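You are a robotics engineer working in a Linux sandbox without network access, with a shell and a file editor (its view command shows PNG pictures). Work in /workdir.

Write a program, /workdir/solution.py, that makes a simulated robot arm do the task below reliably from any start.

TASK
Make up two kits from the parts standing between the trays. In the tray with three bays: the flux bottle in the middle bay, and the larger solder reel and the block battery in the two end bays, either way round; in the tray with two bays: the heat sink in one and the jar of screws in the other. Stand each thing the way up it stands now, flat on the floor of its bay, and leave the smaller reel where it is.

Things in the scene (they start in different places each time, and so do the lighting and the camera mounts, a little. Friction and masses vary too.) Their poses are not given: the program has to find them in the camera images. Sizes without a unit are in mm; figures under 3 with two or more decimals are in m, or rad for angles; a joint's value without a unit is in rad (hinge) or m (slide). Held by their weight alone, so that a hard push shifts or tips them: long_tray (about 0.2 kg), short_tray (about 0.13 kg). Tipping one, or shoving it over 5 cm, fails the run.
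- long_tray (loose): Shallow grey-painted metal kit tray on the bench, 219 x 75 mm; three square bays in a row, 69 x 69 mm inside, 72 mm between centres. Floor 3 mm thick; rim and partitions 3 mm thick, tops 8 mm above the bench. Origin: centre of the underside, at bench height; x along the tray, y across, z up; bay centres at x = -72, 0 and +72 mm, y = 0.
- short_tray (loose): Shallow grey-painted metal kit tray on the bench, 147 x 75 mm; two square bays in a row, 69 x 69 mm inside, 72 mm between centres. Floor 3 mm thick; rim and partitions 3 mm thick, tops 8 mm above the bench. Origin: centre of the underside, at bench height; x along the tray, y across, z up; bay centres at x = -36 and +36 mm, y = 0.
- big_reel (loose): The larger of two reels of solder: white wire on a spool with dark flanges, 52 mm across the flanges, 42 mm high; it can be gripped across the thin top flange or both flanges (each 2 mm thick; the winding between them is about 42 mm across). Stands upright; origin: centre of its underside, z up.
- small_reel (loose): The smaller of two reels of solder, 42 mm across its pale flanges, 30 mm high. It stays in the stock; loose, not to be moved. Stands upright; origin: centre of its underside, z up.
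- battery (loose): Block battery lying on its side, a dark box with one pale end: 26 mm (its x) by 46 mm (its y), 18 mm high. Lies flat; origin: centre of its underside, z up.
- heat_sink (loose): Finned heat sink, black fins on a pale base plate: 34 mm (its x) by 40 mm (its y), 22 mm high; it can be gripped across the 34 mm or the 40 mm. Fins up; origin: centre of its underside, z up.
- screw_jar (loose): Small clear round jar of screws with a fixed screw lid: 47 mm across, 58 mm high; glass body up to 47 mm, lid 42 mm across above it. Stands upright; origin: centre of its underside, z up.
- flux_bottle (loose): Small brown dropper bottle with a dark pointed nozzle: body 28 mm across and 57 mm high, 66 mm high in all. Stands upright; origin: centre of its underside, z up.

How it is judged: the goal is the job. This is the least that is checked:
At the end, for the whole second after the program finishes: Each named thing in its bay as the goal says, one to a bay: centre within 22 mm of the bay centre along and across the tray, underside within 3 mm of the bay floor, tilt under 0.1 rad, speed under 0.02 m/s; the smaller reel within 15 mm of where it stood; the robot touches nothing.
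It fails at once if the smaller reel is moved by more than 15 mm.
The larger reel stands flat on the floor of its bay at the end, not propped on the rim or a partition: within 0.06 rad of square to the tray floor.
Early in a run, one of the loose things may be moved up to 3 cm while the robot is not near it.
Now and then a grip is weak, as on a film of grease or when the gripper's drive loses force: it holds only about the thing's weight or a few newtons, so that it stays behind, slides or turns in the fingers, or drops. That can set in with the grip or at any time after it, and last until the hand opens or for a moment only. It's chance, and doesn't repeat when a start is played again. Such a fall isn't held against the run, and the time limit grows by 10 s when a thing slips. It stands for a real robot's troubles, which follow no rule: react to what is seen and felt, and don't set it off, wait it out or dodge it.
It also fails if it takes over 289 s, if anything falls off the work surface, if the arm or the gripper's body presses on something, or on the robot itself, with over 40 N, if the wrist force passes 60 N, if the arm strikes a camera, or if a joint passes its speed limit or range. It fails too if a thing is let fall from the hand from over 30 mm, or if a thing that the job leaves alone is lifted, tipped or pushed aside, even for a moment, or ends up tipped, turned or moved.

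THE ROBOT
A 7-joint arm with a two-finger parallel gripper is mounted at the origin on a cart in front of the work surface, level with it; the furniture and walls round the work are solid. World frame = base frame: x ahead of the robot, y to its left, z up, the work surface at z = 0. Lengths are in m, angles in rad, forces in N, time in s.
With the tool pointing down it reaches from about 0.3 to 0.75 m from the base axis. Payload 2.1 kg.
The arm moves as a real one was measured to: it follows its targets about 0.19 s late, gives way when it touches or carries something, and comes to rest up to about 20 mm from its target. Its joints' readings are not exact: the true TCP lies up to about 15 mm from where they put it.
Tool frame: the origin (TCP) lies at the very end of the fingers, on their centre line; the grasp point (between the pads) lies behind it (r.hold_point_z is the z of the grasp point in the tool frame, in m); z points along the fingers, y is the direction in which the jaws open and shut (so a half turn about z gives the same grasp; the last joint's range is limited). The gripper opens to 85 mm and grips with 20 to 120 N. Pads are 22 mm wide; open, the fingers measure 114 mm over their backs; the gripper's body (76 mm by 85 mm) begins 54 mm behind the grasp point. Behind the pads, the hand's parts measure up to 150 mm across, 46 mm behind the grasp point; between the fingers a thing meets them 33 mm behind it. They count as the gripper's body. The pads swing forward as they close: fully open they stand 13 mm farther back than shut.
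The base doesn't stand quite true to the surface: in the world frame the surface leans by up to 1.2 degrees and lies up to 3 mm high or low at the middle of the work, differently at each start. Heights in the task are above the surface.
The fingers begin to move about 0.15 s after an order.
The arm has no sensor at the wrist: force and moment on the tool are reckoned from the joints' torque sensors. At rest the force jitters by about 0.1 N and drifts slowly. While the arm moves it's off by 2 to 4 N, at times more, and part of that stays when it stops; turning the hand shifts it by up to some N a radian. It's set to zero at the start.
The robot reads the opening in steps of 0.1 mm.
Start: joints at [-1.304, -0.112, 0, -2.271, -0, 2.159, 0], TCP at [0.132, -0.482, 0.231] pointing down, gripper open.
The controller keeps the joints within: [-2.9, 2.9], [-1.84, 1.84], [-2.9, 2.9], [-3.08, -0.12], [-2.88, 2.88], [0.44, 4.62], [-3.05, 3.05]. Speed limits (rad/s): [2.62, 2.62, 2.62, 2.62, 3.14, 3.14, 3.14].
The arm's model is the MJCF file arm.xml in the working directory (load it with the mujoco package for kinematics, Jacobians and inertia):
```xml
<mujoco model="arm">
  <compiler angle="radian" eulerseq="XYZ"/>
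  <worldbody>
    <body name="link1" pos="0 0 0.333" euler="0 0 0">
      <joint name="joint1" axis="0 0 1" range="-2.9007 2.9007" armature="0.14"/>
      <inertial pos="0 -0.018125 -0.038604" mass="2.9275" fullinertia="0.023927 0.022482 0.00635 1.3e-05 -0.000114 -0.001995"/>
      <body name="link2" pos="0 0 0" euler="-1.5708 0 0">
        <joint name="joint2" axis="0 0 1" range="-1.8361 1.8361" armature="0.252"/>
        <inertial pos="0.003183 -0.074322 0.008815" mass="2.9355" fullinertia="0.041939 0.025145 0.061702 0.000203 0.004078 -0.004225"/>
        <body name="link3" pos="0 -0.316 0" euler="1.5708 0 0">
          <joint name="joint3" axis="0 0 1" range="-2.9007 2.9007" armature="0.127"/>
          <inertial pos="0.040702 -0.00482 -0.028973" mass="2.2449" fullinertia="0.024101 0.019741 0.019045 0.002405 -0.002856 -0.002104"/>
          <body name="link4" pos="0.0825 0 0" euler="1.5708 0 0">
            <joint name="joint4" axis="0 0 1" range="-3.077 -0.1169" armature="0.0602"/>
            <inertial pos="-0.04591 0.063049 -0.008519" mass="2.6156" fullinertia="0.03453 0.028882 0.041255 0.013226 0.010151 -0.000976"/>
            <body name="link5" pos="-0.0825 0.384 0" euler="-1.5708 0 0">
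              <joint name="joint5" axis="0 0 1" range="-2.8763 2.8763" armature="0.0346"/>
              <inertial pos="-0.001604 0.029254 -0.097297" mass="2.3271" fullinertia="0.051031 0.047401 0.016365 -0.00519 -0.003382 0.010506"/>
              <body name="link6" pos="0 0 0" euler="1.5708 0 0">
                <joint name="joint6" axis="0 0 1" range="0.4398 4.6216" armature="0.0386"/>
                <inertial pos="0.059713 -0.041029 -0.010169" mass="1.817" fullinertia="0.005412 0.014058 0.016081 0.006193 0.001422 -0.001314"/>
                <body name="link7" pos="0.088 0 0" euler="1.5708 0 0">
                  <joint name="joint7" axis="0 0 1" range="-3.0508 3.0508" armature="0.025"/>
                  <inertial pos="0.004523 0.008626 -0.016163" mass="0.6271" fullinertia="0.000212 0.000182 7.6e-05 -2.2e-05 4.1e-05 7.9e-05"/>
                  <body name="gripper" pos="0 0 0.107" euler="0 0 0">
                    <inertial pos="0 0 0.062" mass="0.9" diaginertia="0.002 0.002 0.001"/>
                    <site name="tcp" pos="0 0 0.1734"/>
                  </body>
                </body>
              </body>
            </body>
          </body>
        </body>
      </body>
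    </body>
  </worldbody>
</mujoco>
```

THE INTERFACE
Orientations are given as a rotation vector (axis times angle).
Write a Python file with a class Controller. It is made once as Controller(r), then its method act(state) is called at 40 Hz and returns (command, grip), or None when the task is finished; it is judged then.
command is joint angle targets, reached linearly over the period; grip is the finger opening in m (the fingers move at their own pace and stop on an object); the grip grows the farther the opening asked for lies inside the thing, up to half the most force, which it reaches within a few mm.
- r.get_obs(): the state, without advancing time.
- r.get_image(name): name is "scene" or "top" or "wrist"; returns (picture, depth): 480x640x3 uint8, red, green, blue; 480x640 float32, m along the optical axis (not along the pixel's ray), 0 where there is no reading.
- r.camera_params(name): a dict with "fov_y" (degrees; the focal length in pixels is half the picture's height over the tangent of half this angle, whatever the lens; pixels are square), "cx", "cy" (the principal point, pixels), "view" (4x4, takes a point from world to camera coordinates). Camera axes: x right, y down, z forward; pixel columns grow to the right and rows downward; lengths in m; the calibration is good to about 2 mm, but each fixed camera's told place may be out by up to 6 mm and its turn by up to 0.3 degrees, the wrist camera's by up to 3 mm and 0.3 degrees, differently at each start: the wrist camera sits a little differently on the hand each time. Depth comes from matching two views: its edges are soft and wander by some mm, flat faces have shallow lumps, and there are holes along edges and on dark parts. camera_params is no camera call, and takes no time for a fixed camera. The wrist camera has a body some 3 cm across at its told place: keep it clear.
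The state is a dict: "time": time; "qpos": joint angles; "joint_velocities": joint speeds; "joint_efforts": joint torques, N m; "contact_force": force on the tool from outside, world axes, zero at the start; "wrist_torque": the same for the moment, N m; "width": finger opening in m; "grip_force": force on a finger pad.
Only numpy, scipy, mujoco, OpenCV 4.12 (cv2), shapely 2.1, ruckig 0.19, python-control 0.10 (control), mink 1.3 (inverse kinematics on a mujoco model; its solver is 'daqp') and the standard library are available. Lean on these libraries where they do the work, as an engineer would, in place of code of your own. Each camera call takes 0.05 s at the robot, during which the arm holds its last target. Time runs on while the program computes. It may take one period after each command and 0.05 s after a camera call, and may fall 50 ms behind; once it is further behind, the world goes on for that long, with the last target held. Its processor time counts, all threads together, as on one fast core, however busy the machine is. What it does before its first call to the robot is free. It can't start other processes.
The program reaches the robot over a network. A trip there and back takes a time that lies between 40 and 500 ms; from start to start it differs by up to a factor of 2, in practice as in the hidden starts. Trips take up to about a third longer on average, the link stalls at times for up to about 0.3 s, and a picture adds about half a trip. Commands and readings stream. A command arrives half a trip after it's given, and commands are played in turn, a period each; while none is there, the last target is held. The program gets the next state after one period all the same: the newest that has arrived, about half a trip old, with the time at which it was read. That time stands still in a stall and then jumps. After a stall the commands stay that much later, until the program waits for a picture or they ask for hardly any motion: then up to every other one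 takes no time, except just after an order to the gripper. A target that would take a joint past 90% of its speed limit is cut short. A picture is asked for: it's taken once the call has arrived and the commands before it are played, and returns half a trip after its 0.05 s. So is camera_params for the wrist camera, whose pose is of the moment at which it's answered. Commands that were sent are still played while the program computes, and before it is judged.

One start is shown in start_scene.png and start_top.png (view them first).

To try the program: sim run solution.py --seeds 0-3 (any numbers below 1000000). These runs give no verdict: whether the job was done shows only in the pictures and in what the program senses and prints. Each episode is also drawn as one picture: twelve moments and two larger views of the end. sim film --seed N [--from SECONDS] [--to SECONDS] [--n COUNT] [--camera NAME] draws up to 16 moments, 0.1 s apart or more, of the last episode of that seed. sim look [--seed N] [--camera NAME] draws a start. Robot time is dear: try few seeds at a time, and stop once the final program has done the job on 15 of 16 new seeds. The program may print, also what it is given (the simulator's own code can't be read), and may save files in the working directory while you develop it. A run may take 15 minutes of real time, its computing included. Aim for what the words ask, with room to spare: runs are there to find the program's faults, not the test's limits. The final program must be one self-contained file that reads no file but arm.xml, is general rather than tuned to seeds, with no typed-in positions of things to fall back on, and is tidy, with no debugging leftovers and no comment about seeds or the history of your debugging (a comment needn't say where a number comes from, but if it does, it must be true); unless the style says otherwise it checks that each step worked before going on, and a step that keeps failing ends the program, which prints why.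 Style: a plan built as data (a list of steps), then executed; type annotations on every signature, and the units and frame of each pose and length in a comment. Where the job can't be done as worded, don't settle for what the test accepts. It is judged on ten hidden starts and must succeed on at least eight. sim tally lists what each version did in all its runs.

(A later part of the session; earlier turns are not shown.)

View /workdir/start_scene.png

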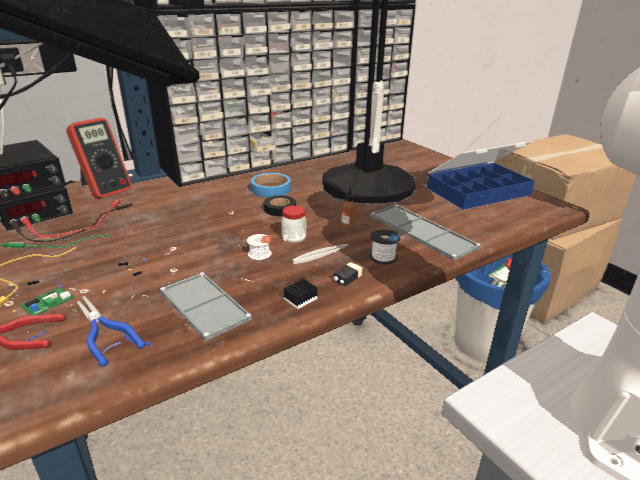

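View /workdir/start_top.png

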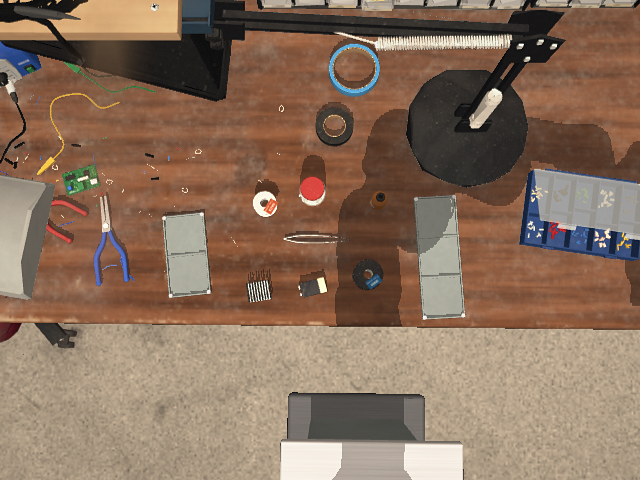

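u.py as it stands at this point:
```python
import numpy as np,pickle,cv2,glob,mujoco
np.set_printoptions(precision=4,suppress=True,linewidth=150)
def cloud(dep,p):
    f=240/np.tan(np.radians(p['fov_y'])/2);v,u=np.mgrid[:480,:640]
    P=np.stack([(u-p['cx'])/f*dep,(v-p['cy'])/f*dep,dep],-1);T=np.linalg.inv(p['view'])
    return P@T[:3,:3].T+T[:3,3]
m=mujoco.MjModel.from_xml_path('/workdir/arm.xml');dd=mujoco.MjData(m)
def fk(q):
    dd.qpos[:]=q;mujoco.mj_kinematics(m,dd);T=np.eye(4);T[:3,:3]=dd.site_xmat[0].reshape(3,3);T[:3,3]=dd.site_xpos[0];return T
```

```bash
cd /workdir; cat > solution.py <<'E'
"""Make up two kits: stand five parts in the bays of two trays.

The top camera finds the trays roughly; all else is measured with the wrist camera. A plan (a list
of steps) is then built and executed. Parts are carried low and round their neighbours, so that one
that slips has little way to fall, and the hold is checked on the way.

Units: m, rad, N, s. Frames:
  world  the base frame, as the joint readings put it (x ahead, y left, z up);
  tool   origin at the TCP, z along the fingers, y the way the jaws move.
A "pose" is [x, y, z, yaw] of the TCP in the world frame with the fingers pointing down; at yaw 0
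tool x is world x. A "height" is measured up from the bench.
"""
from __future__ import annotations

from collections.abc import Callable, Generator
from dataclasses import dataclass, replace
from typing import Any

import cv2
import mink
import mujoco
import numpy as np
import ruckig
import shapely
from scipy.optimize import least_squares
from scipy.sparse.csgraph import shortest_path

Array = np.ndarray
Command = tuple[Array, float]  # joint targets (rad), finger opening (m)
Motion = Generator[Command, None, Any]  # yields one command a period


@dataclass(frozen=True)
class Part:
    """The shape of a part standing upright."""
    length: float  # m, longer side of the footprint
    width: float  # m, shorter side
    height: float  # m
    grip_height: float  # m, of the TCP above the underside when gripped
    is_round: bool
    flat_top: bool

    @property
    def radius(self) -> float:
        """Radius (m) of the circle round the footprint."""
        return self.width / 2 if self.is_round else float(np.hypot(self.length, self.width)) / 2


PARTS = {
    "big_reel": Part(0.052, 0.052, 0.042, 0.017, True, True),
    "small_reel": Part(0.042, 0.042, 0.030, 0.0, True, True),
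    "battery": Part(0.046, 0.026, 0.018, 0.0055, False, True),
    "heat_sink": Part(0.040, 0.034, 0.022, 0.0055, False, False),
    "screw_jar": Part(0.047, 0.047, 0.058, 0.015, True, True),
    "flux_bottle": Part(0.028, 0.028, 0.066, 0.022, True, False),
}
STOCK = "small_reel"  # the part that is left alone

# Trays: m, tray frame (x along the tray, origin at its centre).
BAYS = {"long_tray": (-0.072, 0.0, 0.072), "short_tray": (-0.036, 0.036)}  # x of the bay centres
BAY_PITCH = 0.072
BAY_SIZE = 0.069
TRAY_WIDTH = 0.075
TRAY_FLOOR = 0.003
ABOVE_RIM = 0.012  # height over which nothing belongs to a tray

# Heights, m above the bench.
HOVER = 0.100  # TCP, clear of every part
OVERVIEW = 0.190  # TCP, with all the parts in the wrist camera's view
CARRY_HEIGHTS = (0.018, 0.040, 0.060, 0.085)  # underside of a carried part, best first

# Speeds of the TCP, m/s.
FAST = 0.30
CARRY = 0.12
GENTLE = 0.08
CREEP = 0.03

PERIOD = 0.025  # s
FULLY_OPEN = 0.085  # m
JAW_ROOM = 0.024  # m, by which the open jaws are wider than the part
SQUEEZE = 0.010  # m, by which the opening asked for lies inside the part
ATTEMPTS = 5

# Model of the arm's servo, approximated from where the arm came to rest in trial moves.
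JOINT_STIFFNESS = np.array([40.0, 30, 50, 25, 35, 25, 10])  # N m/rad
TOOL_STIFFNESS = np.repeat([330.0, 14.4], 3)  # N/m and N m/rad, at the TCP
JOINT_FRICTION = np.array([0.35, 0.88, 0, 0.82, 0, 0.79, 0.43])  # N m
JOINT_BIAS = np.array([0.19, -0.67, 0, -0.26, 0, -0.24, 0.05])  # N m
SAG_FORCE = 2.2  # N, along world z


class StepFailed(Exception):
    """Something did not work; the message says what."""


# ---------------------------------------------------------------------------------------- geometry

def rotation(yaw: float) -> Array:
    """The 2x2 matrix of a turn by yaw (rad)."""
    return np.array([[np.cos(yaw), -np.sin(yaw)], [np.sin(yaw), np.cos(yaw)]])


def wrap_half(angle: float) -> float:
    """The same line's direction (rad) within a quarter turn of zero."""
    return (angle + np.pi / 2) % np.pi - np.pi / 2


def rectangle(xy: Array, yaw: float, half_x: float, half_y: float) -> shapely.Polygon:
    """A rectangle with the given half sides (m), centred at xy (m, world) and turned by yaw (rad)."""
    corners = np.array([[1, 1], [-1, 1], [-1, -1], [1, -1]]) * [half_x, half_y]
    return shapely.Polygon(corners @ rotation(yaw).T + xy)


def bounding_box(points: Array) -> tuple[Array, float, float, float]:
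    """Centre (m), direction of the long side (rad), length and width (m) of points (m, world xy)."""
    centre, (a, b), degrees = cv2.minAreaRect((points * 1000).astype(np.float32))
    yaw = wrap_half(np.radians(degrees if a >= b else degrees + 90))
    return np.array(centre) / 1000, yaw, max(a, b) / 1000, min(a, b) / 1000


def fit_plane(points: Array, bands: tuple[float, ...]) -> Array:
    """(a, b, c) of z = ax + by + c through points (m, world), keeping ever narrower bands (m)."""
    rows = np.column_stack([points[:, :2], np.ones(len(points))])
    plane = np.array([0.0, 0.0, np.median(points[:, 2])])
    for band in bands:
        near = np.abs(rows @ plane - points[:, 2]) < band
        if near.sum() >= 10:
            plane = np.linalg.lstsq(rows[near], points[near, 2], rcond=None)[0]
    return plane


@dataclass(frozen=True)
class Thing:
    """Something seen standing on the bench."""
    xy: Array  # m, world: centre
    yaw: float  # rad, world: direction of the long side
    length: float  # m
    width: float  # m
    top: float  # m above the bench
    tilt: float  # rad, of the top face against the bench
    outline: shapely.Geometry  # m, world xy
    whole: bool  # not cut off by the hand or the picture's edge


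@dataclass(frozen=True)
class Tray:
    """A tray lying on the bench."""
    bays: tuple[float, ...]  # m, tray x of the bay centres
    xy: Array  # m, world: centre
    yaw: float  # rad, world: direction of tray x

    def bay(self, index: int) -> Array:
        """Centre of a bay (m, world xy)."""
        return self.xy + rotation(self.yaw)[:, 0] * self.bays[index]

    def local(self, points: Array) -> Array:
        """Points (m, world xy) in the tray frame."""
        return (points - self.xy) @ rotation(self.yaw)

    def outline(self) -> shapely.Polygon:
        """The footprint (m, world xy)."""
        return rectangle(self.xy, self.yaw, self.bays[-1] + TRAY_WIDTH / 2, TRAY_WIDTH / 2)

    def wall_distance(self, points: Array) -> Array:
        """Distance (m) of points (m, world xy) from the middle of the nearest rim or partition."""
        x, y = np.abs(self.local(points)).T
        half = BAY_PITCH / 2
        walls = np.array(self.bays) + half
        to_side = np.hypot(np.maximum(x - walls[-1], 0), y - half)
        to_cross = np.hypot(np.abs(x[:, None] - walls).min(axis=1), np.maximum(y - half, 0))
        return np.minimum(to_side, to_cross)


# -------------------------------------------------------------------------------------- perception

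def grow(mask: Array, pixels: int) -> Array:
    """A mask widened on every side."""
    return cv2.dilate(mask.astype(np.uint8), np.ones((2 * pixels + 1,) * 2, np.uint8)) > 0


def pixel_rays(params: dict[str, Any]) -> Array:
    """Each pixel's ray in the camera frame, scaled to unit depth."""
    focal = 240 / np.tan(np.radians(params["fov_y"]) / 2)
    row, column = np.mgrid[:480, :640]
    return np.dstack([(column - params["cx"]) / focal, (row - params["cy"]) / focal,
                      np.ones(row.shape)]).astype(np.float32)


def transform(matrix: Array, points: Array) -> Array:
    """A picture of 3D points (m) taken through a 4x4 transform."""
    return cv2.transform(points, matrix[:3])


def find_trays(picture: Array, depth: Array, params: dict[str, Any]) -> dict[str, Tray]:
    """The trays in the top camera's view: flat grey rectangles of the right size on a brown bench."""
    points = transform(np.linalg.inv(params["view"]), pixel_rays(params) * depth[..., None])
    low = (depth > 0) & (np.abs(points[..., 2]) < 0.04)
    plane = fit_plane(points[low][::10], (0.02, 0.01, 0.006))
    flat = low & (np.abs(points[..., 2] - points[..., :2] @ plane[:2] - plane[2]) < 0.018)
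    saturation = cv2.cvtColor(cv2.medianBlur(picture, 3), cv2.COLOR_RGB2HSV)[..., 1]
    trays, misfits = {}, dict.fromkeys(BAYS, 0.03)
    for share in (0.35, 0.5, 0.65):
        grey = (flat & (saturation < share * np.median(saturation[flat]))).astype(np.uint8)
        grey = cv2.morphologyEx(grey, cv2.MORPH_CLOSE, np.ones((3, 3), np.uint8))
        grey = cv2.morphologyEx(grey, cv2.MORPH_OPEN, np.ones((11, 11), np.uint8))
        count, labels = cv2.connectedComponents(grey)
        for label in range(1, count):
            xy, yaw, length, width = bounding_box(points[(labels == label) & flat][:, :2])
            for name, bays in BAYS.items():
                misfit = abs(length - 2 * bays[-1] - TRAY_WIDTH) + abs(width - TRAY_WIDTH)
                if misfit < misfits[name]:
                    trays[name], misfits[name] = Tray(bays, xy, yaw), misfit
    return trays


@dataclass(frozen=True)
class View:
    """One depth picture from the wrist camera, pixel by pixel."""
    tool: Array  # m, tool frame
    xy: Array  # m, world
    height: Array  # m above the bench
    solid: Array  # has a reading, and is not smeared across an edge
    hidden: Array  # covered by the hand, or at the picture's edge
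    foot: Array  # m, world: the point of the bench under the TCP


class WristCamera:
    """Turns the wrist camera's depth into points in the tool frame and heights above the bench."""

    def __init__(self, robot: Any, arm: Arm) -> None:
        """Calibrate; the arm must be at rest in the open with the jaws fully open."""
        self.robot, self.arm = robot, arm
        params = robot.camera_params("wrist")
        self.rays = pixel_rays(params)
        depth = self.shoot()
        self.mount = np.linalg.inv(params["view"] @ arm.tool_frame())  # camera to tool, m
        # The pads' inner faces lie evenly about the tool's centre line.
        x, y, z = transform(self.mount, self.rays * depth[..., None])[depth > 0].T
        pads = (np.abs(x) < 0.006) & (np.abs(z + 0.033) < 0.012)
        faces = [y[pads & (np.abs(y - side * FULLY_OPEN / 2) < 0.007)] for side in (-1, 1)]
        if min(map(len, faces)) > 20:
            self.mount[1, 3] -= np.mean([np.median(face) for face in faces])

    def shoot(self) -> Array:
        """A depth picture (m); the arm's state is brought up to the same moment."""
        depth = self.robot.get_image("wrist")[1]
        self.arm.state = self.robot.get_obs()
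        return depth

    def view(self, trays: list[Tray]) -> View:
        """Take a picture and find the bench in it, away from the trays."""
        depth = self.shoot()
        frame = self.arm.tool_frame()
        tool = transform(self.mount, self.rays * depth[..., None])
        world = transform(frame, tool)
        read = depth > 0
        spread = cv2.dilate(depth, None) - cv2.erode(np.where(read, depth, np.float32(9)), None)
        solid = read & (spread < 0.022 * depth)
        hidden = read & (tool[..., 2] < 0.005)
        hidden[[0, -1]] = hidden[:, [0, -1]] = True
        hidden = grow(hidden, 6)
        bench = world[solid & ~hidden & (np.abs(world[..., 2]) < 0.035)][::23]
        for tray in trays:
            bench = bench[~shapely.contains_xy(tray.outline().buffer(0.005), bench[:, :2])]
        if len(bench) < 200:
            raise StepFailed("the wrist camera does not see the bench")
        plane = fit_plane(bench, (0.010, 0.005, 0.003, 0.002, 0.001, 0.001))
        height = world[..., 2] - plane[0] * world[..., 0] - plane[1] * world[..., 1] - plane[2]
        foot = np.append(frame[:2, 3], frame[:2, 3] @ plane[:2] + plane[2])
        return View(tool, world[..., :2], height, solid, hidden, foot)


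def find_things(view: View) -> list[Thing]:
    """Everything near the hand that stands higher than a tray."""
    cell, reach = 0.002, 0.32  # m: a grid over the bench, centred under the TCP
    raised = view.solid & ~view.hidden & (view.height > ABOVE_RIM) & (view.height < HOVER)
    raised[raised] = np.abs(view.xy[raised] - view.foot[:2]).max(axis=1) < reach
    points = np.column_stack([view.xy[raised], view.height[raised]])
    at_edge = grow(view.hidden, 2)[raised]
    cells = tuple(((points[:, :2] - view.foot[:2] + reach) / cell).astype(int).T)
    grid = np.zeros((int(2 * reach / cell) + 1,) * 2, np.uint8)
    grid[cells] = 1
    grid = cv2.morphologyEx(cv2.morphologyEx(grid, cv2.MORPH_CLOSE, None), cv2.MORPH_OPEN, None)
    labels = cv2.connectedComponents(grid)[1][cells]
    things = []
    for label in np.flatnonzero(np.bincount(labels)[1:] > 120) + 1:
        own = points[labels == label]
        top = float(np.percentile(own[:, 2], 98))
        hull = cv2.convexHull(own[own[:, 2] > 0.4 * top, :2].astype(np.float32))[:, 0]
        face = fit_plane(own[own[:, 2] > top - 0.010], (0.008, 0.003, 0.0015, 0.001))
        things.append(Thing(*bounding_box(hull), top, float(np.hypot(*face[:2])),
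                            shapely.MultiPoint(hull).convex_hull, at_edge[labels == label].sum() < 8))
    return things


def misfit(thing: Thing, part: Part) -> float:
    """How far (m) a thing's size is from that of a part standing on the bench or in a tray."""
    rise = thing.top - part.height
    return float(np.linalg.norm([thing.length - part.length, thing.width - part.width,
                                 1.5 * (rise - np.clip(rise, 0, TRAY_FLOOR))]))


def locate_tray(view: View, guess: Tray) -> Tray | None:
    """Fit a tray's walls to a view, within 5 cm of a guess; None if too little of it shows."""
    cell, size, search = 0.003, 45, 18  # m; half the template and the search, in cells
    clear = view.solid & ~view.hidden & ~grow(view.solid & (view.height > ABOVE_RIM), 7)
    walls = view.xy[clear & (view.height > 0.0048)]
    bench = view.xy[clear & (np.abs(view.height) < 0.0012)]

    def occupancy(points: Array) -> Array:
        """Mark the grid cells round the guess that hold points (m, world xy)."""
        cells = np.rint((points - guess.xy) / cell).astype(int)
        cells = cells[np.abs(cells).max(axis=1) <= size + search] + size + search
        grid = np.zeros((2 * (size + search) + 1,) * 2, np.float32)
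        grid[tuple(cells.T)] = 1
        return grid

    seen = np.dstack([occupancy(walls), occupancy(bench)])
    nodes = np.mgrid[-size:size + 1, -size:size + 1].reshape(2, -1).T * cell + guess.xy
    best, rough = 0.0, guess
    for turn in np.linspace(-0.21, 0.21, 15):
        turned = replace(guess, yaw=guess.yaw + turn)
        template = np.column_stack([turned.wall_distance(nodes) < cell,
                                    -0.3 * shapely.contains_xy(turned.outline(), nodes)])
        score = cv2.matchTemplate(seen, template.reshape(2 * size + 1, -1, 2).astype(np.float32),
                                  cv2.TM_CCORR)
        if score.max() > best:
            shift = np.array(np.unravel_index(score.argmax(), score.shape)) - search
            best, rough = score.max(), replace(turned, xy=guess.xy + shift * cell)
    if best < 100:
        return None
    walls = walls[rough.wall_distance(walls) < 0.006][::3]
    fit = least_squares(lambda p: Tray(guess.bays, p[:2], p[2]).wall_distance(walls),
                        [*rough.xy, rough.yaw], loss="soft_l1", f_scale=0.003, x_scale=[1, 1, 10])
    return Tray(guess.bays, fit.x[:2], fit.x[2])


def shift_in_hand(before: View, now: View, opening: float) -> float:
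    """How far (m, tool z) the part between jaws at this opening (m) has moved between two views."""
    x, y, z = np.moveaxis(before.tool, -1, 0)
    own = (before.solid & now.solid & (before.height > ABOVE_RIM)
           & (np.abs(x) < 0.03) & (np.abs(y) < opening / 2 - 0.004) & (z > -0.048))
    return float(np.percentile(np.abs(now.tool[own, 2] - z[own]), 75)) if own.sum() > 50 else np.inf


# ---------------------------------------------------------------------------------------- planning

@dataclass(frozen=True)
class Grasp:
    """A way to stand the hand over a part."""
    xy: Array  # m, world: TCP
    yaw: float  # rad, world
    span: float  # m, the part's size between the jaws
    room: float  # m, from the open hand to the nearest other thing


@dataclass(frozen=True)
class Slot:
    """A part and the bay in which it belongs."""
    part: str
    tray: str
    bay: int  # index into BAYS[tray]


@dataclass(frozen=True)
class Step:
    """One step of the plan."""
    action: str  # "fill" the slots, or "inspect" them (all in one tray)
    slots: tuple[Slot, ...]


def hand_room(xy: Array, yaw: float, height: float, opening: float, others: list[Thing]) -> float:
    """Gap (m) between others and the hand with its TCP at xy (m, world), yaw (rad) and height (m)."""
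    layers = ((0.0, 0.012, opening / 2 + 0.0145),  # m: start above the TCP, half sizes in tool x and y
              (0.038, 0.019, min(opening / 2 + 0.038, 0.075)),
              (0.056, 0.038, 0.075))
    room = 1.0
    for start, half_x, half_y in layers:
        tall = [thing.outline for thing in others if thing.top + 0.005 > height + start]
        room = shapely.distance(rectangle(xy, yaw, half_x, half_y), tall).min(initial=room)
    return float(room)


def roomiest(part: Part, xy: Array, options: list[tuple[float, float]], preferred: float,
             others: list[Thing]) -> Grasp:
    """Of (yaw in rad, span in m) options at xy (m, world), one with room, near the preferred yaw."""
    grasps = [Grasp(xy, yaw, span, hand_room(xy, yaw, part.grip_height, span + JAW_ROOM, others))
              for yaw, span in options if abs(yaw) < 1.85]
    return max(grasps, key=lambda g: min(g.room, 0.022) - 0.003 * abs(g.yaw - preferred))


def choose_grasp(part: Part, seen: Thing, others: list[Thing]) -> Grasp:
    """How to pick a part up: any way if it is round, else square to its sides."""
    if part.is_round:
        options = [(yaw, part.width) for yaw in np.linspace(-np.pi / 2, np.pi / 2, 13)]
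    else:
        options = [(seen.yaw + k * np.pi / 2, part.length if k % 2 else part.width)
                   for k in range(-2, 3)]
    return roomiest(part, seen.xy, options, 0.0, others)


def choose_release(part: Part, grasp: Grasp, tray: Tray, bay: int, others: list[Thing]) -> Grasp:
    """How to stand the hand over a bay: square to the tray."""
    options = [(tray.yaw + k * np.pi / 2, grasp.span) for k in range(-2, 3)]
    return roomiest(part, tray.bay(bay), options, grasp.yaw / 3, others)


def shortest_way(start: Array, goal: Array, obstacles: list[Thing], margin: float,
                 area: shapely.Geometry) -> Array | None:
    """Corners (m, world xy) of the shortest way within an area that keeps a margin (m) from things."""
    ends = shapely.MultiPoint([start, goal])
    blocked = shapely.union_all([
        thing.outline.buffer(min(margin, thing.outline.distance(ends) - 0.001)) for thing in obstacles])
    corners = shapely.get_coordinates(blocked.buffer(0.005).simplify(0.004))
    nodes = np.vstack([start, goal, corners[shapely.contains_xy(area, corners)]])
    legs = shapely.linestrings(np.stack(np.broadcast_arrays(nodes[:, None], nodes[None]), axis=2))
    shapely.prepare(blocked)
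    costs = np.where(shapely.intersects(blocked, legs), 0, shapely.length(legs) + 0.05)
    lengths, onward = shortest_path(costs, indices=1, return_predecessors=True)
    if np.isinf(lengths[0]):
        return None
    way = [0]
    while way[-1] != 1:
        way.append(onward[way[-1]])
    return nodes[way]


def plan_carry(part: Part, grasp: Grasp, release: Grasp, tray: Tray, others: list[Thing],
               stock: Thing, area: shapely.Geometry) -> tuple[float, Array]:
    """The lowest free carry: the part's height (m) and the stops [x, y, yaw] (m, rad, world).

    It goes round the stock if it can at all, and has a stop just short of the tray's rim.
    """
    margin = max(part.radius, grasp.span / 2 + 0.0145) + 0.010
    for height in CARRY_HEIGHTS:
        tall = [thing for thing in others if thing.top + 0.012 > height or thing is stock]
        way = shortest_way(grasp.xy, release.xy, tall, margin, area)
        if way is None:
            continue
        stops = stops_along(way, grasp.yaw, release.yaw, tray.outline().buffer(part.radius + 0.006))
        swept = np.vstack([np.linspace(a, b, 8) for a, b in zip(stops, stops[1:])])
        if all(hand_room(p[:2], p[2], height + part.grip_height, grasp.span, others) > 0.008
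               and all(t.outline.distance(shapely.Point(p[:2])) > part.radius + 0.004 for t in tall)
               for p in swept) or height == CARRY_HEIGHTS[-1]:
            return height, stops
    return CARRY_HEIGHTS[-1], np.array([[*grasp.xy, grasp.yaw], [*release.xy, release.yaw]])


def stops_along(way: Array, first_yaw: float, last_yaw: float, zone: shapely.Geometry) -> Array:
    """Stops [x, y, yaw] (m, rad, world) at a way's corners and where it enters a zone."""
    line = shapely.LineString(way)
    marks = np.append(0, np.cumsum(np.linalg.norm(np.diff(way, axis=0), axis=1)))  # m along the way
    inside = shapely.points(shapely.get_coordinates(line.intersection(zone)))
    entry = shapely.line_locate_point(line, inside).min(initial=marks[-1])
    stops = np.sort(np.append(marks, entry)) if np.abs(marks - entry).min() > 0.005 else marks
    turned_by = entry if entry > 0.03 else marks[-1]
    return np.column_stack([np.interp(stops, marks, way[:, 0]), np.interp(stops, marks, way[:, 1]),
                            np.interp(stops, [0, turned_by], [first_yaw, last_yaw])])


# ------------------------------------------------------------------------------------------ motion

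class Arm:
    """Straight moves of the TCP, with the servo's friction and sag made up for."""

    def __init__(self, state: dict[str, Any], model: mujoco.MjModel) -> None:
        self.state = state
        self.wanted = mink.Configuration(model, np.array(state["qpos"]))
        self.read = mink.Configuration(model)
        self.tcp_task = mink.FrameTask("tcp", "site", position_cost=1.0, orientation_cost=0.3)
        self.elbow_task = mink.PostureTask(model, cost=[0, 0, 0.5, 0, 0, 0, 0])
        self.elbow_task.set_target(np.zeros(7))
        self.aim = self.pose()  # the pose last asked for
        self.opening = FULLY_OPEN  # m, the opening asked for
        self.sliding = np.zeros(7)  # -1 to 1: the way each joint last moved
        self.target = np.array(state["qpos"])  # rad, the joint targets last sent
        self.trip = 0.5  # s, the network's round trip

    def tool_frame(self) -> Array:
        """The 4x4 transform (m) from the tool frame to the world frame, by the joint readings."""
        self.read.update(np.array(self.state["qpos"]))
        return self.read.get_transform_frame_to_world("tcp", "site").as_matrix()

    def pose(self) -> Array:
        """The pose by the joint readings."""
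        frame = self.tool_frame()
        return np.append(frame[:3, 3], np.arctan2(frame[1, 0], frame[0, 0]))

    def command(self, pose: Array) -> Command:
        """The command that brings the arm to a pose close to the last one."""
        turn = mink.SO3.from_z_radians(pose[3]) @ mink.SO3.from_x_radians(np.pi)
        self.tcp_task.set_target(mink.SE3.from_rotation_and_translation(turn, pose[:3]))
        step = mink.solve_ik(self.wanted, [self.tcp_task, self.elbow_task], 1.0, "daqp", 1e-6)
        self.wanted.integrate_inplace(step, 1.0)
        self.sliding = np.clip(self.sliding + np.clip(step / 0.0004, -0.5, 0.5), -1, 1)
        jacobian = self.wanted.get_frame_jacobian("tcp", "site")  # tool axes: z points down
        stiffness = np.diag(JOINT_STIFFNESS) + jacobian.T * TOOL_STIFFNESS @ jacobian
        torque = JOINT_FRICTION * self.sliding + JOINT_BIAS - SAG_FORCE * jacobian[2]
        self.aim, self.target = pose, self.wanted.q + np.linalg.solve(stiffness, torque)
        return self.target, self.opening

    def move(self, goal: Array, speed: float, stop: Callable[[], bool] | None = None) -> Motion:
        """Go straight to a pose at up to speed (m/s); returns False if stop cut the move short."""
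        limits = ruckig.InputParameter(4)
        limits.current_position, limits.target_position = list(self.aim), list(goal)
        limits.max_velocity = [speed] * 3 + [1.2]
        limits.max_acceleration = [max(2 * speed, 0.3)] * 3 + [3.0]
        limits.max_jerk = [4.0] * 3 + [20.0]
        limits.synchronization = ruckig.Synchronization.Phase
        path = ruckig.Trajectory(4)
        ruckig.Ruckig(4).calculate(limits, path)
        for time in np.arange(0, path.duration, PERIOD) + PERIOD:
            if stop and stop():
                return False
            yield self.command(np.array(path.at_time(min(time, path.duration))[0]))
        return True

    def hold(self, seconds: float) -> Motion:
        """Keep the last target."""
        for _ in range(round(seconds / PERIOD)):
            yield self.target, self.opening

    def rest(self) -> Motion:
        """Wait until the readings show that the last move is over."""
        due = self.state["time"] + self.trip + 0.25
        while self.state["time"] < due or (np.abs(self.state["joint_velocities"]).max() > 0.012
                                           and self.state["time"] < due + 1.5):
            yield self.target, self.opening

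    def settle(self, goal: Array, tolerance: float) -> Motion:
        """After a move to a pose, nudge the TCP until it reads within tolerance (m) of it."""
        yield from self.rest()
        for _ in range(3):
            error = goal[:3] - self.pose()[:3]
            if np.abs(error).max() < tolerance:
                break
            yield from self.move(self.aim + np.append(np.clip(0.8 * error, -0.006, 0.006), 0), GENTLE)
            yield from self.rest()

    def descend(self, goal: Array, speed: float, force: float) -> Motion:
        """Go down to a pose, but no farther once the tool is pushed up with this force (N)."""
        limit = self.state["contact_force"][2] + force
        free = yield from self.move(goal, speed, lambda: self.state["contact_force"][2] > limit)
        return free

    def set_jaws(self, opening: float) -> Motion:
        """Ask for an opening (m) and wait until the fingers have stopped."""
        self.opening = opening
        due = self.state["time"] + self.trip + 0.35
        width, since = self.state["width"], self.state["time"]
        while self.state["time"] < min(max(due, since + 0.2), due + 2.0):
            yield self.target, self.opening
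            if abs(self.state["width"] - width) > 0.0003:
                width, since = self.state["width"], self.state["time"]


# ----------------------------------------------------------------------------------------- the job

@dataclass(frozen=True)
class Hold:
    """A part as it was when the jaws had closed on it."""
    view: View
    opening: float  # m
    force: float  # N, on a pad
    offset: float  # m, tool x of the part's centre
    height: float  # m, of the TCP above the part's underside


class Controller:
    """Surveys the bench, builds the plan and executes it."""

    def __init__(self, r: Any) -> None:
        cv2.setNumThreads(1)
        model = mujoco.MjModel.from_xml_path("arm.xml")
        self.robot = r
        self.arm = Arm(r.get_obs(), model)
        self.camera = WristCamera(r, self.arm)
        self.trays: dict[str, Tray] = {}
        self.parts: dict[str, Thing] = {}  # each as last seen
        self.in_view: set[str] = set()  # the parts recognised in the last view
        self.strays: list[Thing] = []  # the rest of the last view
        self.clutter: list[Thing] = []  # what stands round the work area
        self.feet: list[Array] = []  # m, world: measured points of the bench
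        self.script = self.run()

    def act(self, state: dict[str, Any]) -> Command | None:
        """The command for this period, or None at the end."""
        self.arm.state = state
        return next(self.script, None)

    def say(self, message: str) -> None:
        """Print a message with the time."""
        print(f"[{self.arm.state['time']:5.1f} s] {message}")

    def run(self) -> Motion:
        """The whole job."""
        actions = {"fill": self.fill, "inspect": self.inspect}
        try:
            yield from self.retry("survey", self.survey)
            for step in self.build_plan():
                yield from actions[step.action](step.slots)
            self.say("both kits are made up")
        except StepFailed as failure:
            self.say(f"giving up: {failure}")
        yield from self.arm.rest()

    def retry(self, label: str, attempt: Callable[..., Motion], *arguments: Any) -> Motion:
        """Make an attempt until it works, ATTEMPTS times at the most."""
        for number in range(1, ATTEMPTS + 1):
            try:
                return (yield from attempt(*arguments))
            except StepFailed as failure:
                self.say(f"{label}, attempt {number}: {failure}")
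                yield from self.rise()
                if number == ATTEMPTS:
                    raise StepFailed(f"{label} keeps failing: {failure}") from failure

    # Knowing where things are.

    def pose_at(self, xy: Array, height: float, yaw: float) -> Array:
        """The pose over xy (m, world) at a height (m) above the bench as measured nearby."""
        bench = 0.0
        if self.feet:
            feet = np.array(self.feet)
            away = feet[:, :2] - xy
            weight = 1 / (np.linalg.norm(away, axis=1) + 0.03)
            rows = np.column_stack([away, np.ones(len(feet))]) * weight[:, None]
            level = 0.1 * np.eye(2, 3)  # keeps the slope small where the points leave it open
            bench = np.linalg.lstsq(np.vstack([rows, level]), np.append(feet[:, 2] * weight, [0, 0]),
                                    rcond=None)[0][2]
        return np.array([*xy, bench + height, yaw])

    def work_area(self) -> shapely.Geometry:
        """The trays and the bench between them (m, world xy)."""
        return shapely.union_all([tray.outline() for tray in self.trays.values()]).convex_hull

    def others(self, name: str, parts: dict[str, Thing]) -> list[Thing]:
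        """Everything that stands on the bench but the named part."""
        return [thing for other, thing in parts.items() if other != name] + self.clutter

    def glance(self) -> Motion:
        """Let the arm come to rest; returns a view."""
        yield from self.arm.hold(0.35)
        return self.camera.view(list(self.trays.values()))

    def look_from(self, xy: Array, height: float, yaw: float) -> Motion:
        """Note the parts seen with the TCP over xy (m, world) at a height (m); returns the view."""
        yield from self.arm.move(self.pose_at(xy, height, yaw), FAST)
        view = yield from self.glance()
        self.feet.append(view.foot)
        things = find_things(view)
        area = self.work_area().buffer(0.07)
        pairs = sorted((misfit(thing, part), name, index)
                       for index, thing in enumerate(things) for name, part in PARTS.items()
                       if thing.whole and shapely.contains_xy(area, *thing.xy))
        matches: dict[str, int] = {}
        for error, name, index in pairs:
            if error < 0.009 and name not in matches and index not in matches.values():
                matches[name] = index
                self.parts[name] = things[index]
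        self.in_view = set(matches)
        self.strays = [thing for index, thing in enumerate(things) if index not in matches.values()]
        return view

    def overview(self, ahead: float = 0.07, aside: float = 0.0) -> Motion:
        """Look at all the parts from ahead and aside (m, world x and y) of the trays' midpoint."""
        middle = np.mean([tray.xy for tray in self.trays.values()], axis=0)
        yield from self.look_from(middle + [ahead, aside], OVERVIEW, 0.0)

    def update_tray(self, name: str, view: View) -> bool:
        """Measure a tray anew; False if the view shows too little of it."""
        tray = locate_tray(view, self.trays[name])
        if tray:
            self.trays[name] = tray
        return tray is not None

    def look_at_tray(self, name: str) -> Motion:
        """Measure a tray and what stands in it."""
        view = yield from self.look_from(self.trays[name].xy + [0.03, 0], HOVER + 0.03, 0.0)
        if not self.update_tray(name, view):
            raise StepFailed(f"the wrist camera does not find the {name}")

    def survey(self) -> Motion:
        """Find both trays, all the parts and the clutter round them."""
        asked = self.robot.get_obs()["time"]
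        picture, depth = self.robot.get_image("top")
        self.arm.trip = float(np.clip((self.robot.get_obs()["time"] - asked - 0.05) / 1.5, 0.05, 0.6))
        self.trays |= find_trays(picture, depth, self.robot.camera_params("top"))
        if len(self.trays) < len(BAYS):
            raise StepFailed("the top camera does not show both trays")
        for name in sorted(BAYS, key=lambda n: np.linalg.norm(self.trays[n].xy - self.arm.aim[:2])):
            yield from self.look_at_tray(name)
        for ahead, aside in ((0.07, 0.0), (0.10, 0.06), (0.10, -0.06), (0.0, 0.0)):
            yield from self.overview(ahead, aside)
            if len(self.parts) == len(PARTS):
                self.clutter = [thing for thing in self.strays if not any(
                    thing.outline.intersects(part.outline) for part in self.parts.values())]
                return
        raise StepFailed(f"not found: {', '.join(sorted(PARTS.keys() - self.parts.keys()))}")

    def find_part(self, name: str, yaw: float) -> Motion:
        """Measure a part from above, at a yaw (rad); it may have moved or lie askew. Returns the view."""
        last = self.parts[name].xy
        for ahead, height in ((0.0, HOVER), (0.03, OVERVIEW)):  # m, tool x; m above the bench
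            view = yield from self.look_from(last + ahead * rotation(yaw)[:, 0], height, yaw)
            if name in self.in_view:
                return view
            known = [thing.outline for thing in self.others(name, self.parts)]
            unknown = [thing for thing in self.strays
                       if thing.whole and 0.015 < thing.width and thing.length < 0.085
                       and np.linalg.norm(thing.xy - last) < 0.12
                       and not shapely.contains_xy(known, *thing.xy).any()]
            if unknown:
                self.parts[name] = min(unknown, key=lambda thing: misfit(thing, PARTS[name]))
                return view
        yield from self.overview()
        raise StepFailed("it is not where it was last seen")

    # The plan.

    def route(self, slot: Slot, grasp: Grasp, parts: dict[str, Thing]) -> tuple[float, Array]:
        """The carry of a part to its bay past the given parts, as plan_carry gives it."""
        part, tray, others = PARTS[slot.part], self.trays[slot.tray], self.others(slot.part, parts)
        release = choose_release(part, grasp, tray, slot.bay, others)
        area = shapely.union_all([self.work_area().buffer(-0.02),
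                                  *(shapely.Point(thing.xy) for thing in parts.values())]).convex_hull
        return plan_carry(part, grasp, release, tray, others, parts[STOCK], area)

    def build_plan(self) -> list[Step]:
        """Give each part a bay, and take first the parts that have the most room."""
        along = {name: self.trays["long_tray"].local(thing.xy)[0] for name, thing in self.parts.items()}
        first, last = sorted(("big_reel", "battery"), key=along.get)
        slots = [Slot(first, "long_tray", 0), Slot("flux_bottle", "long_tray", 1),
                 Slot(last, "long_tray", 2)]
        slots += [Slot(name, "short_tray", bay)
                  for bay, name in enumerate(sorted(("heat_sink", "screw_jar"), key=along.get))]
        parts = dict(self.parts)  # as they will stand when each step begins

        def difficulty(slot: Slot) -> float:
            """A cost (m) for a high or long carry and a tight grasp."""
            grasp = choose_grasp(PARTS[slot.part], parts[slot.part], self.others(slot.part, parts))
            height, stops = self.route(slot, grasp, parts)
            return height - 3 * min(grasp.room, 0.02) + 0.02 * shapely.LineString(stops[:, :2]).length

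        plan, waiting = [], list(slots)
        while waiting:
            slot = min(waiting, key=difficulty)
            waiting.remove(slot)
            plan.append(Step("fill", (slot,)))
            bay = self.trays[slot.tray].bay(slot.bay)
            parts[slot.part] = replace(parts[slot.part], xy=bay,
                                       outline=shapely.Point(bay).buffer(PARTS[slot.part].radius))
        for tray in sorted(BAYS, key=lambda name: name != plan[-1].slots[0].tray):
            plan.append(Step("inspect", tuple(slot for slot in slots if slot.tray == tray)))
        return plan

    def fill(self, slots: tuple[Slot, ...]) -> Motion:
        """Stand parts in their bays."""
        for slot in slots:
            yield from self.overview()
            yield from self.retry(slot.part, self.transfer, slot)
            self.say(f"{slot.part} is in bay {slot.bay} of the {slot.tray}")

    def inspect(self, slots: tuple[Slot, ...]) -> Motion:
        """Check a finished kit and put right what is wrong with it."""
        yield from self.retry("inspection", self.look_at_tray, slots[0].tray)
        for slot in [slot for slot in slots if not self.is_seated(slot)]:
            yield from self.retry(slot.part, self.transfer, slot)
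        for slot in slots:
            along, across = 1000 * self.off_centre(slot)
            self.say(f"checked {slot.part}: {along:+.1f}, {across:+.1f} mm from its bay's centre, "
                     f"top {1000 * self.parts[slot.part].top:.1f} mm above the bench")

    def off_centre(self, slot: Slot) -> Array:
        """Where a part was last seen, from the centre of its bay (m, tray axes)."""
        tray = self.trays[slot.tray]
        return tray.local(self.parts[slot.part].xy) - [tray.bays[slot.bay], 0]

    def is_seated(self, slot: Slot) -> bool:
        """Whether the last view shows a part upright and flat on the floor of its bay."""
        part, seen = PARTS[slot.part], self.parts[slot.part]
        play = min((BAY_SIZE - part.length) / 2, 0.014)  # m
        return bool(slot.part in self.in_view and np.abs(self.off_centre(slot)).max() < play
                    and seen.top < part.height + TRAY_FLOOR + 0.003
                    and (seen.tilt < 0.05 or not part.flat_top))

    # Moving one part.

    def transfer(self, slot: Slot) -> Motion:
        """One attempt at taking a part from wherever it is to its bay."""
        grasp = yield from self.approach(slot)
        if self.is_seated(slot):
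            return
        height, stops = self.route(slot, grasp, self.parts)
        hold = yield from self.grip(slot.part, grasp)
        try:
            yield from self.carry(slot, hold, height, stops)
            yield from self.lower_into_bay(slot, hold, stops[-1, 2])
        except StepFailed:
            yield from self.put_down(slot.part, hold)
            yield from self.release(slot.part, grasp)
            raise
        yield from self.release(slot.part, grasp)
        view = yield from self.find_part(slot.part, stops[-1, 2])
        self.update_tray(slot.tray, view)
        if not self.is_seated(slot):
            raise StepFailed("it does not stand flat in its bay")

    def approach(self, slot: Slot) -> Motion:
        """Hover over a part until it is seen where it was expected; returns the grasp."""
        name, part = slot.part, PARTS[slot.part]
        grasp = choose_grasp(part, self.parts[name], self.others(name, self.parts))
        for _ in range(3):
            view = yield from self.find_part(name, grasp.yaw)
            grasp = choose_grasp(part, self.parts[name], self.others(name, self.parts))
            if np.linalg.norm(grasp.xy - self.arm.aim[:2]) < 0.015:
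                break
        if self.trays[slot.tray].outline().intersects(self.parts[name].outline):
            self.update_tray(slot.tray, view)
        return grasp

    def grip(self, name: str, grasp: Grasp) -> Motion:
        """Lower the open jaws round a part and close them; returns the hold."""
        arm, part, seen = self.arm, PARTS[name], self.parts[name]
        if seen.top < part.height - 0.008:
            raise StepFailed("it has fallen over")
        if grasp.room < 0.002:
            raise StepFailed("there is no room for the fingers")
        on_tray = any(tray.outline().distance(seen.outline) < 0.02 for tray in self.trays.values())
        base = float(np.clip(seen.top - part.height, 0, 0.008)) if on_tray else 0.0  # m, its underside
        arm.opening = grasp.span + JAW_ROOM
        yield from arm.move(self.pose_at(grasp.xy, HOVER - 0.015, grasp.yaw), FAST)
        goal = self.pose_at(grasp.xy, base + part.grip_height, grasp.yaw)
        if not (yield from arm.descend(goal, GENTLE, 12.0)):
            raise StepFailed("the fingers met something on the way down")
        yield from arm.settle(goal, 0.002)
        yield from arm.set_jaws(grasp.span - SQUEEZE)
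        view = self.camera.view(list(self.trays.values()))
        opening, force, pose = arm.state["width"], arm.state["grip_force"], arm.pose()
        if abs(opening - grasp.span) > 0.007:
            yield from self.release(name, grasp)
            raise StepFailed(f"the jaws closed to {1000 * opening:.0f} mm, not {1000 * grasp.span:.0f}")
        offset = float((seen.xy - pose[:2]) @ rotation(pose[3])[:, 0])
        return Hold(view, opening, force, offset, pose[2] - goal[2] + part.grip_height)

    def check_hold(self, hold: Hold) -> Motion:
        """Make sure that the part sits in the jaws as it did; returns the view."""
        view = yield from self.glance()
        if self.arm.state["width"] < hold.opening - 0.004:
            raise StepFailed("it slipped out of the jaws")
        shift = shift_in_hand(hold.view, view, hold.opening)
        if shift > 0.004:
            raise StepFailed(f"it slid {1000 * shift:.0f} mm in the jaws")
        return view

    def carry(self, slot: Slot, hold: Hold, height: float, stops: Array) -> Motion:
        """Take the held part at a height (m) through stops [x, y, yaw] (m, rad, world)."""
        arm = self.arm

        def slipping() -> bool:
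            """Whether the fingers have closed in or lost their force."""
            return arm.state["width"] < hold.opening - 0.004 or arm.state["grip_force"] < hold.force / 3

        for stop in stops:
            goal = self.pose_at(stop[:2], height + hold.height, stop[2])
            if not (yield from arm.move(goal, CARRY, slipping)):
                raise StepFailed("the grip gave way")
            view = yield from self.check_hold(hold)
            if self.trays[slot.tray].outline().distance(shapely.Point(stop[:2])) < 0.05:
                self.update_tray(slot.tray, view)

    def lower_into_bay(self, slot: Slot, hold: Hold, yaw: float) -> Motion:
        """Centre the held part over its bay at a yaw (rad, world) and press it lightly on the floor."""
        arm = self.arm
        xy = self.trays[slot.tray].bay(slot.bay) - hold.offset * rotation(yaw)[:, 0]
        gap, press = 0.011, 0.003  # m: of the part over the floor at first; of the aim under it
        above = self.pose_at(xy, TRAY_FLOOR + gap + hold.height, yaw)
        yield from arm.move(above, GENTLE)
        yield from arm.settle(above, 0.002)
        yield from arm.descend(arm.aim - [0, 0, gap + press, 0], CREEP, 8.0)
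        yield from arm.rest()

    def put_down(self, name: str, hold: Hold) -> Motion:
        """Stand a part that is slipping on the bench, if it is still between the jaws."""
        arm = self.arm
        if arm.state["width"] > hold.opening - 0.007:
            yield from arm.descend(self.pose_at(arm.aim[:2], hold.height, arm.aim[3]), CREEP, 6.0)
        yield from arm.rest()

    def release(self, name: str, grasp: Grasp) -> Motion:
        """Let go of a part, note where, and draw the hand up."""
        yield from self.arm.set_jaws(min(max(grasp.span, self.arm.state["width"]) + JAW_ROOM, FULLY_OPEN))
        self.parts[name] = replace(self.parts[name], xy=self.arm.pose()[:2])
        yield from self.rise()

    def rise(self) -> Motion:
        """Go straight up until clear of every part, and open the jaws wide."""
        goal = self.pose_at(self.arm.aim[:2], HOVER, self.arm.aim[3])
        if goal[2] > self.arm.aim[2]:
            yield from self.arm.move(goal, CARRY)
        self.arm.opening = FULLY_OPEN
E
cat > off.py <<'E'
from u import *
import solution as S,time
for f in sorted(glob.glob('d/p1*')):
    log,ims=pickle.load(open(f,'rb'));W=[i for i in ims if i[0]=='wrist']
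    class R:
        k=0
        def get_obs(s):return W[s.k][4]
        def get_image(s,n):return W[s.k][1:3]
        def camera_params(s,n):return W[s.k][3]
    r=R();c=S.Controller(r);print(c.camera.mount[:3,3])
    T=S.find_trays(*ims[0][1:4]);print(T)
    for r.k in range(1,len(W)):
        t=time.time();v=c.camera.view(list(T.values()));t1=time.time();th=S.find_things(v);t2=time.time()
        L=[S.locate_tray(v,x) for x in T.values()];print(r.k,np.diff([t,t1,t2,time.time()]),[(l.xy,round(l.yaw,3)) if l else None for l in L])
        for x in th:
            e,n=min((S.misfit(x,p),n) for n,p in S.PARTS.items())
            if x.whole:print('    %-12s %.1f'%(n,e*1e3),(np.r_[x.xy,x.length,x.width,x.top]*1e3).round(1),'yaw %.2f tilt %.3f'%(x.yaw,x.tilt))
E
python off.py
```

```text
[-0.0842  0.0027 -0.1414]
{'long_tray': Tray(bays=(-0.072, 0.0, 0.072), xy=array([ 0.4736, -0.1196]), yaw=np.float64(0.10837387845135749)), 'short_tray': Tray(bays=(-0.036, 0.036), xy=array([0.4799, 0.3412]), yaw=np.float64(-0.019011241757639574))}
1 [0.0096 0.0112 0.0808] [(array([ 0.4811, -0.1376]), np.float64(0.093)), None]
    small_reel   5.3 [423.   -3.6  38.3  38.2  31.3] yaw 0.82 tilt 0.009
    heat_sink    44.2 [ 490.3 -350.3   10.4    6.    36.4] yaw 1.38 tilt 1.365
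    battery      28.4 [ 494.  -316.1   42.4    9.5   36.2] yaw 1.43 tilt 2.395
    heat_sink    48.0 [ 501.4 -274.3    6.     4.5   36.2] yaw 1.37 tilt 1.953
    heat_sink    47.0 [ 512.8 -353.9    6.1    4.    33.2] yaw -0.10 tilt 3.845
    heat_sink    35.9 [ 525.  -350.8   17.     9.1   32.9] yaw -1.24 tilt 1.258
    heat_sink    47.3 [ 536.9 -357.6    6.     3.2   32.8] yaw -0.06 tilt 2.304
    heat_sink    32.1 [ 552.6 -319.2   20.6   11.3   33. ] yaw -0.61 tilt 0.179
    heat_sink    38.7 [ 552.5 -283.5   14.    10.8   36.3] yaw -0.06 tilt 0.285
    heat_sink    34.2 [ 560.6 -361.4   22.4    7.3   33. ] yaw -0.33 tilt 0.739
    big_reel     5.1 [584.2  70.7  50.   47.3  43.2] yaw 1.09 tilt 0.002
    heat_sink    42.7 [ 581.8 -364.5   12.     3.8   32.6] yaw -0.08 tilt 2.007
2 [0.0122 0.0057 0.0849] [(array([ 0.4816, -0.1342]), np.float64(0.099)), None]
    small_reel   2.8 [423.1  -0.7  40.1  39.9  31.3] yaw 0.77 tilt 0.007
    heat_sink    45.6 [ 503.2 -271.5    8.7    5.8   36.8] yaw 1.53 tilt 0.663
    heat_sink    47.8 [ 516.2 -270.4    8.     3.2   36.8] yaw -0.03 tilt 1.793
    heat_sink    47.5 [ 530.2 -272.9    8.     3.7   36.9] yaw -0.12 tilt 2.354
3 [0.0083 0.0058 0.0773] [(array([ 0.4823, -0.1335]), np.float64(0.099)), None]
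    small_reel   4.2 [424.3   0.4  39.5  38.6  31.3] yaw 0.82 tilt 0.004
4 [0.0083 0.0054 0.0802] [(array([ 0.4822, -0.1327]), np.float64(0.101)), (array([0.4908, 0.3269]), np.float64(-0.024))]
    small_reel   3.7 [424.3   1.2  39.8  39.1  31.3] yaw -0.69 tilt 0.005
    flux_bottle  11.5 [418.2 183.3  24.1  19.6  73.5] yaw -0.56 tilt 0.300
    screw_jar    8.7 [442.9  88.8  41.9  40.   58.6] yaw -0.25 tilt 0.002
5 [0.0082 0.0059 0.0818] [None, (array([0.4913, 0.3272]), np.float64(-0.038))]
    flux_bottle  15.5 [416.3 189.1  22.8  17.7  75.9] yaw -1.55 tilt 0.016
    screw_jar    7.6 [443.4  92.5  42.1  41.2  58.6] yaw -0.99 tilt 0.006
6 [0.0114 0.0085 0.09  ] [None, (array([0.4917, 0.3261]), np.float64(-0.036))]
    big_reel     5.3 [585.1  76.4  48.4  48.1  43.2] yaw -1.14 tilt 0.002
    battery      0.5 [576.3 192.5  45.8  25.5  18.5] yaw -1.33 tilt 0.022
7 [0.0133 0.0118 0.0862] [None, None]
    heat_sink    2.6 [580.5  -8.4  41.5  31.8  22.5] yaw -1.14 tilt 0.006
    battery      0.9 [576.8 190.1  45.1  26.   18.5] yaw -1.32 tilt 0.015
    big_reel     4.7 [584.9  75.   48.8  48.5  43.3] yaw -1.06 tilt 0.004
8 [0.0115 0.0145 0.0924] [(array([ 0.4819, -0.1347]), np.float64(0.096)), None]
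    heat_sink    2.4 [580.4  -9.2  39.2  31.8  21.9] yaw -1.13 tilt 0.071
9 [0.0127 0.0099 0.096 ] [(array([ 0.4819, -0.1339]), np.float64(0.094)), (array([0.4911, 0.3256]), np.float64(-0.031))]
    small_reel   3.0 [424.6   0.5  40.2  39.6  31.5] yaw 0.82 tilt 0.006
    flux_bottle  15.7 [421.7 181.1  24.8  18.8  77.2] yaw -0.14 tilt 1.439
    screw_jar    10.9 [446.8  89.9  40.6  38.3  58.9] yaw 0.42 tilt 0.003
    big_reel     5.1 [584.8  74.8  49.   47.9  43.1] yaw -0.78 tilt 0.002
10 [0.01   0.0109 0.0831] [None, None]
    small_reel   3.6 [423.4   0.5  40.2  39.   31.5] yaw 0.82 tilt 0.004
    screw_jar    8.0 [447.3  87.7  42.   40.7  58.7] yaw -1.00 tilt 0.000
    heat_sink    1.7 [579.9  -7.9  40.2  32.4  22.6] yaw -1.11 tilt 0.065
    big_reel     4.7 [583.6  75.   49.2  48.2  43.3] yaw 0.44 tilt 0.004
11 [0.0089 0.0101 0.0872] [None, None]
    flux_bottle  18.1 [426.4 186.3  23.9  17.1  78.2] yaw 1.54 tilt 3.366
    screw_jar    7.2 [447.5  90.6  42.3  41.5  58.7] yaw 1.43 tilt 0.001
    battery      0.0 [575.6 190.5  46.   26.   18.7] yaw -1.32 tilt 0.011
12 [0.01   0.0042 0.0853] [None, (array([0.4924, 0.3273]), np.float64(-0.036))]
    flux_bottle  13.9 [420.7 194.1  24.5  18.2  75.2] yaw 0.24 tilt 0.107
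13 [0.0107 0.005  0.0869] [None, (array([0.4925, 0.3275]), np.float64(-0.032))]
    flux_bottle  11.9 [420.8 194.4  23.2  18.   71.8] yaw 0.23 tilt 0.179
[-0.0842  0.0057 -0.1414]
{'long_tray': Tray(bays=(-0.072, 0.0, 0.072), xy=array([0.4889, 0.3084]), yaw=np.float64(-0.11012330897143041)), 'short_tray': Tray(bays=(-0.036, 0.036), xy=array([ 0.491 , -0.1119]), yaw=np.float64(0.04597728327350792))}
1 [0.009  0.0104 0.0796] [None, (array([ 0.4911, -0.124 ]), np.float64(0.044))]
    small_reel   4.7 [446.5  -3.1  39.   38.4  31.4] yaw -0.18 tilt 0.005
    battery      28.3 [ 494.5 -331.2   56.4   13.2   36.3] yaw 1.51 tilt 0.041
    heat_sink    41.8 [ 506.3 -274.1   14.7    5.5   36.4] yaw 0.02 tilt 0.572
    heat_sink    36.8 [ 522.8 -350.7   14.7   10.    32.8] yaw 1.57 tilt 2.184
    heat_sink    41.7 [ 537.9 -279.8   15.5    5.1   36.7] yaw -0.05 tilt 0.939
    heat_sink    29.8 [ 549.  -319.8   21.7   14.1   33.3] yaw -0.98 tilt 0.165
    heat_sink    33.4 [ 557.6 -360.3   19.6   10.4   33. ] yaw -0.62 tilt 0.426
    heat_sink    37.2 [ 556.7 -337.8   13.6    9.1   30.5] yaw -1.47 tilt 0.358
    battery      1.9 [582.1  97.3  45.   24.4  18.5] yaw 1.07 tilt 0.016
    heat_sink    39.6 [ 581.8 -365.    16.2    4.7   32.9] yaw -0.27 tilt 0.970
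2 [0.0098 0.0056 0.0877] [None, (array([ 0.4915, -0.12  ]), np.float64(0.046))]
    small_reel   2.4 [447.1   0.8  41.2  39.7  31.3] yaw -1.05 tilt 0.005
    heat_sink    39.5 [ 508.9 -270.3   18.     6.3   36.7] yaw 0.03 tilt 0.674
    heat_sink    47.7 [ 525.9 -272.6    8.1    3.3   36.9] yaw -0.07 tilt 1.810
3 [0.0094 0.0073 0.0813] [None, (array([ 0.4922, -0.1191]), np.float64(0.05))]
    screw_jar    8.1 [422.3  96.9  42.5  40.3  58.6] yaw 1.15 tilt 0.003
    small_reel   4.5 [447.4   0.7  40.4  37.7  31.2] yaw -0.44 tilt 0.009
4 [0.008  0.007  0.0847] [(array([0.4932, 0.3019]), np.float64(-0.133)), (array([ 0.4926, -0.1185]), np.float64(0.051))]
    big_reel     4.7 [423.9 188.8  48.7  48.7  43.2] yaw 0.56 tilt 0.005
    screw_jar    9.4 [422.6  99.6  42.3  38.8  58.6] yaw 0.12 tilt 0.003
5 [0.0078 0.007  0.0836] [(array([0.4938, 0.3032]), np.float64(-0.123)), None]
    big_reel     4.7 [424.  190.6  49.   48.4  43.3] yaw 1.55 tilt 0.005
    screw_jar    7.7 [422.8 102.8  41.6  41.5  58.5] yaw 0.71 tilt 0.006
6 [0.0111 0.0064 0.0898] [(array([0.4941, 0.3018]), np.float64(-0.128)), None]
    battery      1.7 [584.2 104.1  44.4  26.6  18.4] yaw 1.09 tilt 0.016
    flux_bottle  16.5 [571.8 208.8  23.4  16.4  76.2] yaw -1.43 tilt 0.299
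7 [0.0108 0.0112 0.0884] [(array([0.4939, 0.3008]), np.float64(-0.123)), None]
    flux_bottle  46.7 [445.9  91.    7.4   4.2  43. ] yaw 1.15 tilt 1.371
    heat_sink    0.6 [576.5  -3.8  40.6  33.7  22.3] yaw -1.48 tilt 0.015
    battery      1.2 [583.6 102.6  46.2  24.8  18.5] yaw 1.08 tilt 0.017
    flux_bottle  12.0 [574.1 204.1  24.5  18.4  73.1] yaw -0.66 tilt 0.136
8 [0.0115 0.0114 0.0903] [None, (array([ 0.4919, -0.1206]), np.float64(0.044))]
    battery      1.1 [583.4 100.   46.   24.9  18.6] yaw 1.08 tilt 0.003
9 [0.0112 0.0098 0.0913] [(array([0.4935, 0.3009]), np.float64(-0.129)), (array([ 0.4925, -0.1198]), np.float64(0.04))]
    big_reel     4.5 [425.2 187.8  49.9  48.   43.4] yaw -0.86 tilt 0.005
    screw_jar    11.8 [425.3  98.8  38.7  38.6  58.8] yaw -0.04 tilt 0.003
    small_reel   3.9 [448.7   1.2  39.4  39.1  31.4] yaw 0.67 tilt 0.011
    battery      1.1 [583.  102.   45.1  25.5  18.3] yaw 1.10 tilt 0.017
10 [0.0114 0.0096 0.0888] [(array([0.4831, 0.3039]), np.float64(-0.125)), None]
    screw_jar    7.4 [426.6  97.3  42.3  41.2  58.6] yaw -0.30 tilt 0.009
    small_reel   3.5 [448.7   1.6  40.   39.1  31.5] yaw -0.90 tilt 0.005
    heat_sink    1.5 [576.3  -3.4  39.5  32.6  22.6] yaw -1.52 tilt 0.031
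    battery      1.2 [582.9 102.8  45.5  24.9  18.6] yaw 1.10 tilt 0.003
11 [0.0097 0.0126 0.0799] [None, None]
    big_reel     4.2 [424.1 187.8  49.7  48.5  43.4] yaw -0.68 tilt 0.004
    screw_jar    8.8 [424.9 101.1  41.8  39.9  58.6] yaw 0.52 tilt 0.006
    battery      1.0 [582.8 102.4  45.8  26.9  18.4] yaw 1.09 tilt 0.011
    flux_bottle  17.8 [570.7 207.   24.6  18.1  78.6] yaw -1.39 tilt 3.987
12 [0.0097 0.0055 0.0901] [(array([0.4946, 0.3027]), np.float64(-0.128)), None]
    big_reel     4.9 [425.4 190.5  49.2  48.   43.4] yaw -0.66 tilt 0.004
13 [0.0084 0.0055 0.0868] [(array([0.4949, 0.3028]), np.float64(-0.13)), None]
    big_reel     4.1 [425.  190.2  49.3  49.   43.4] yaw -1.56 tilt 0.005
    battery      1.0 [583.9 105.8  46.7  26.7  18.3] yaw 1.08 tilt 0.043
```

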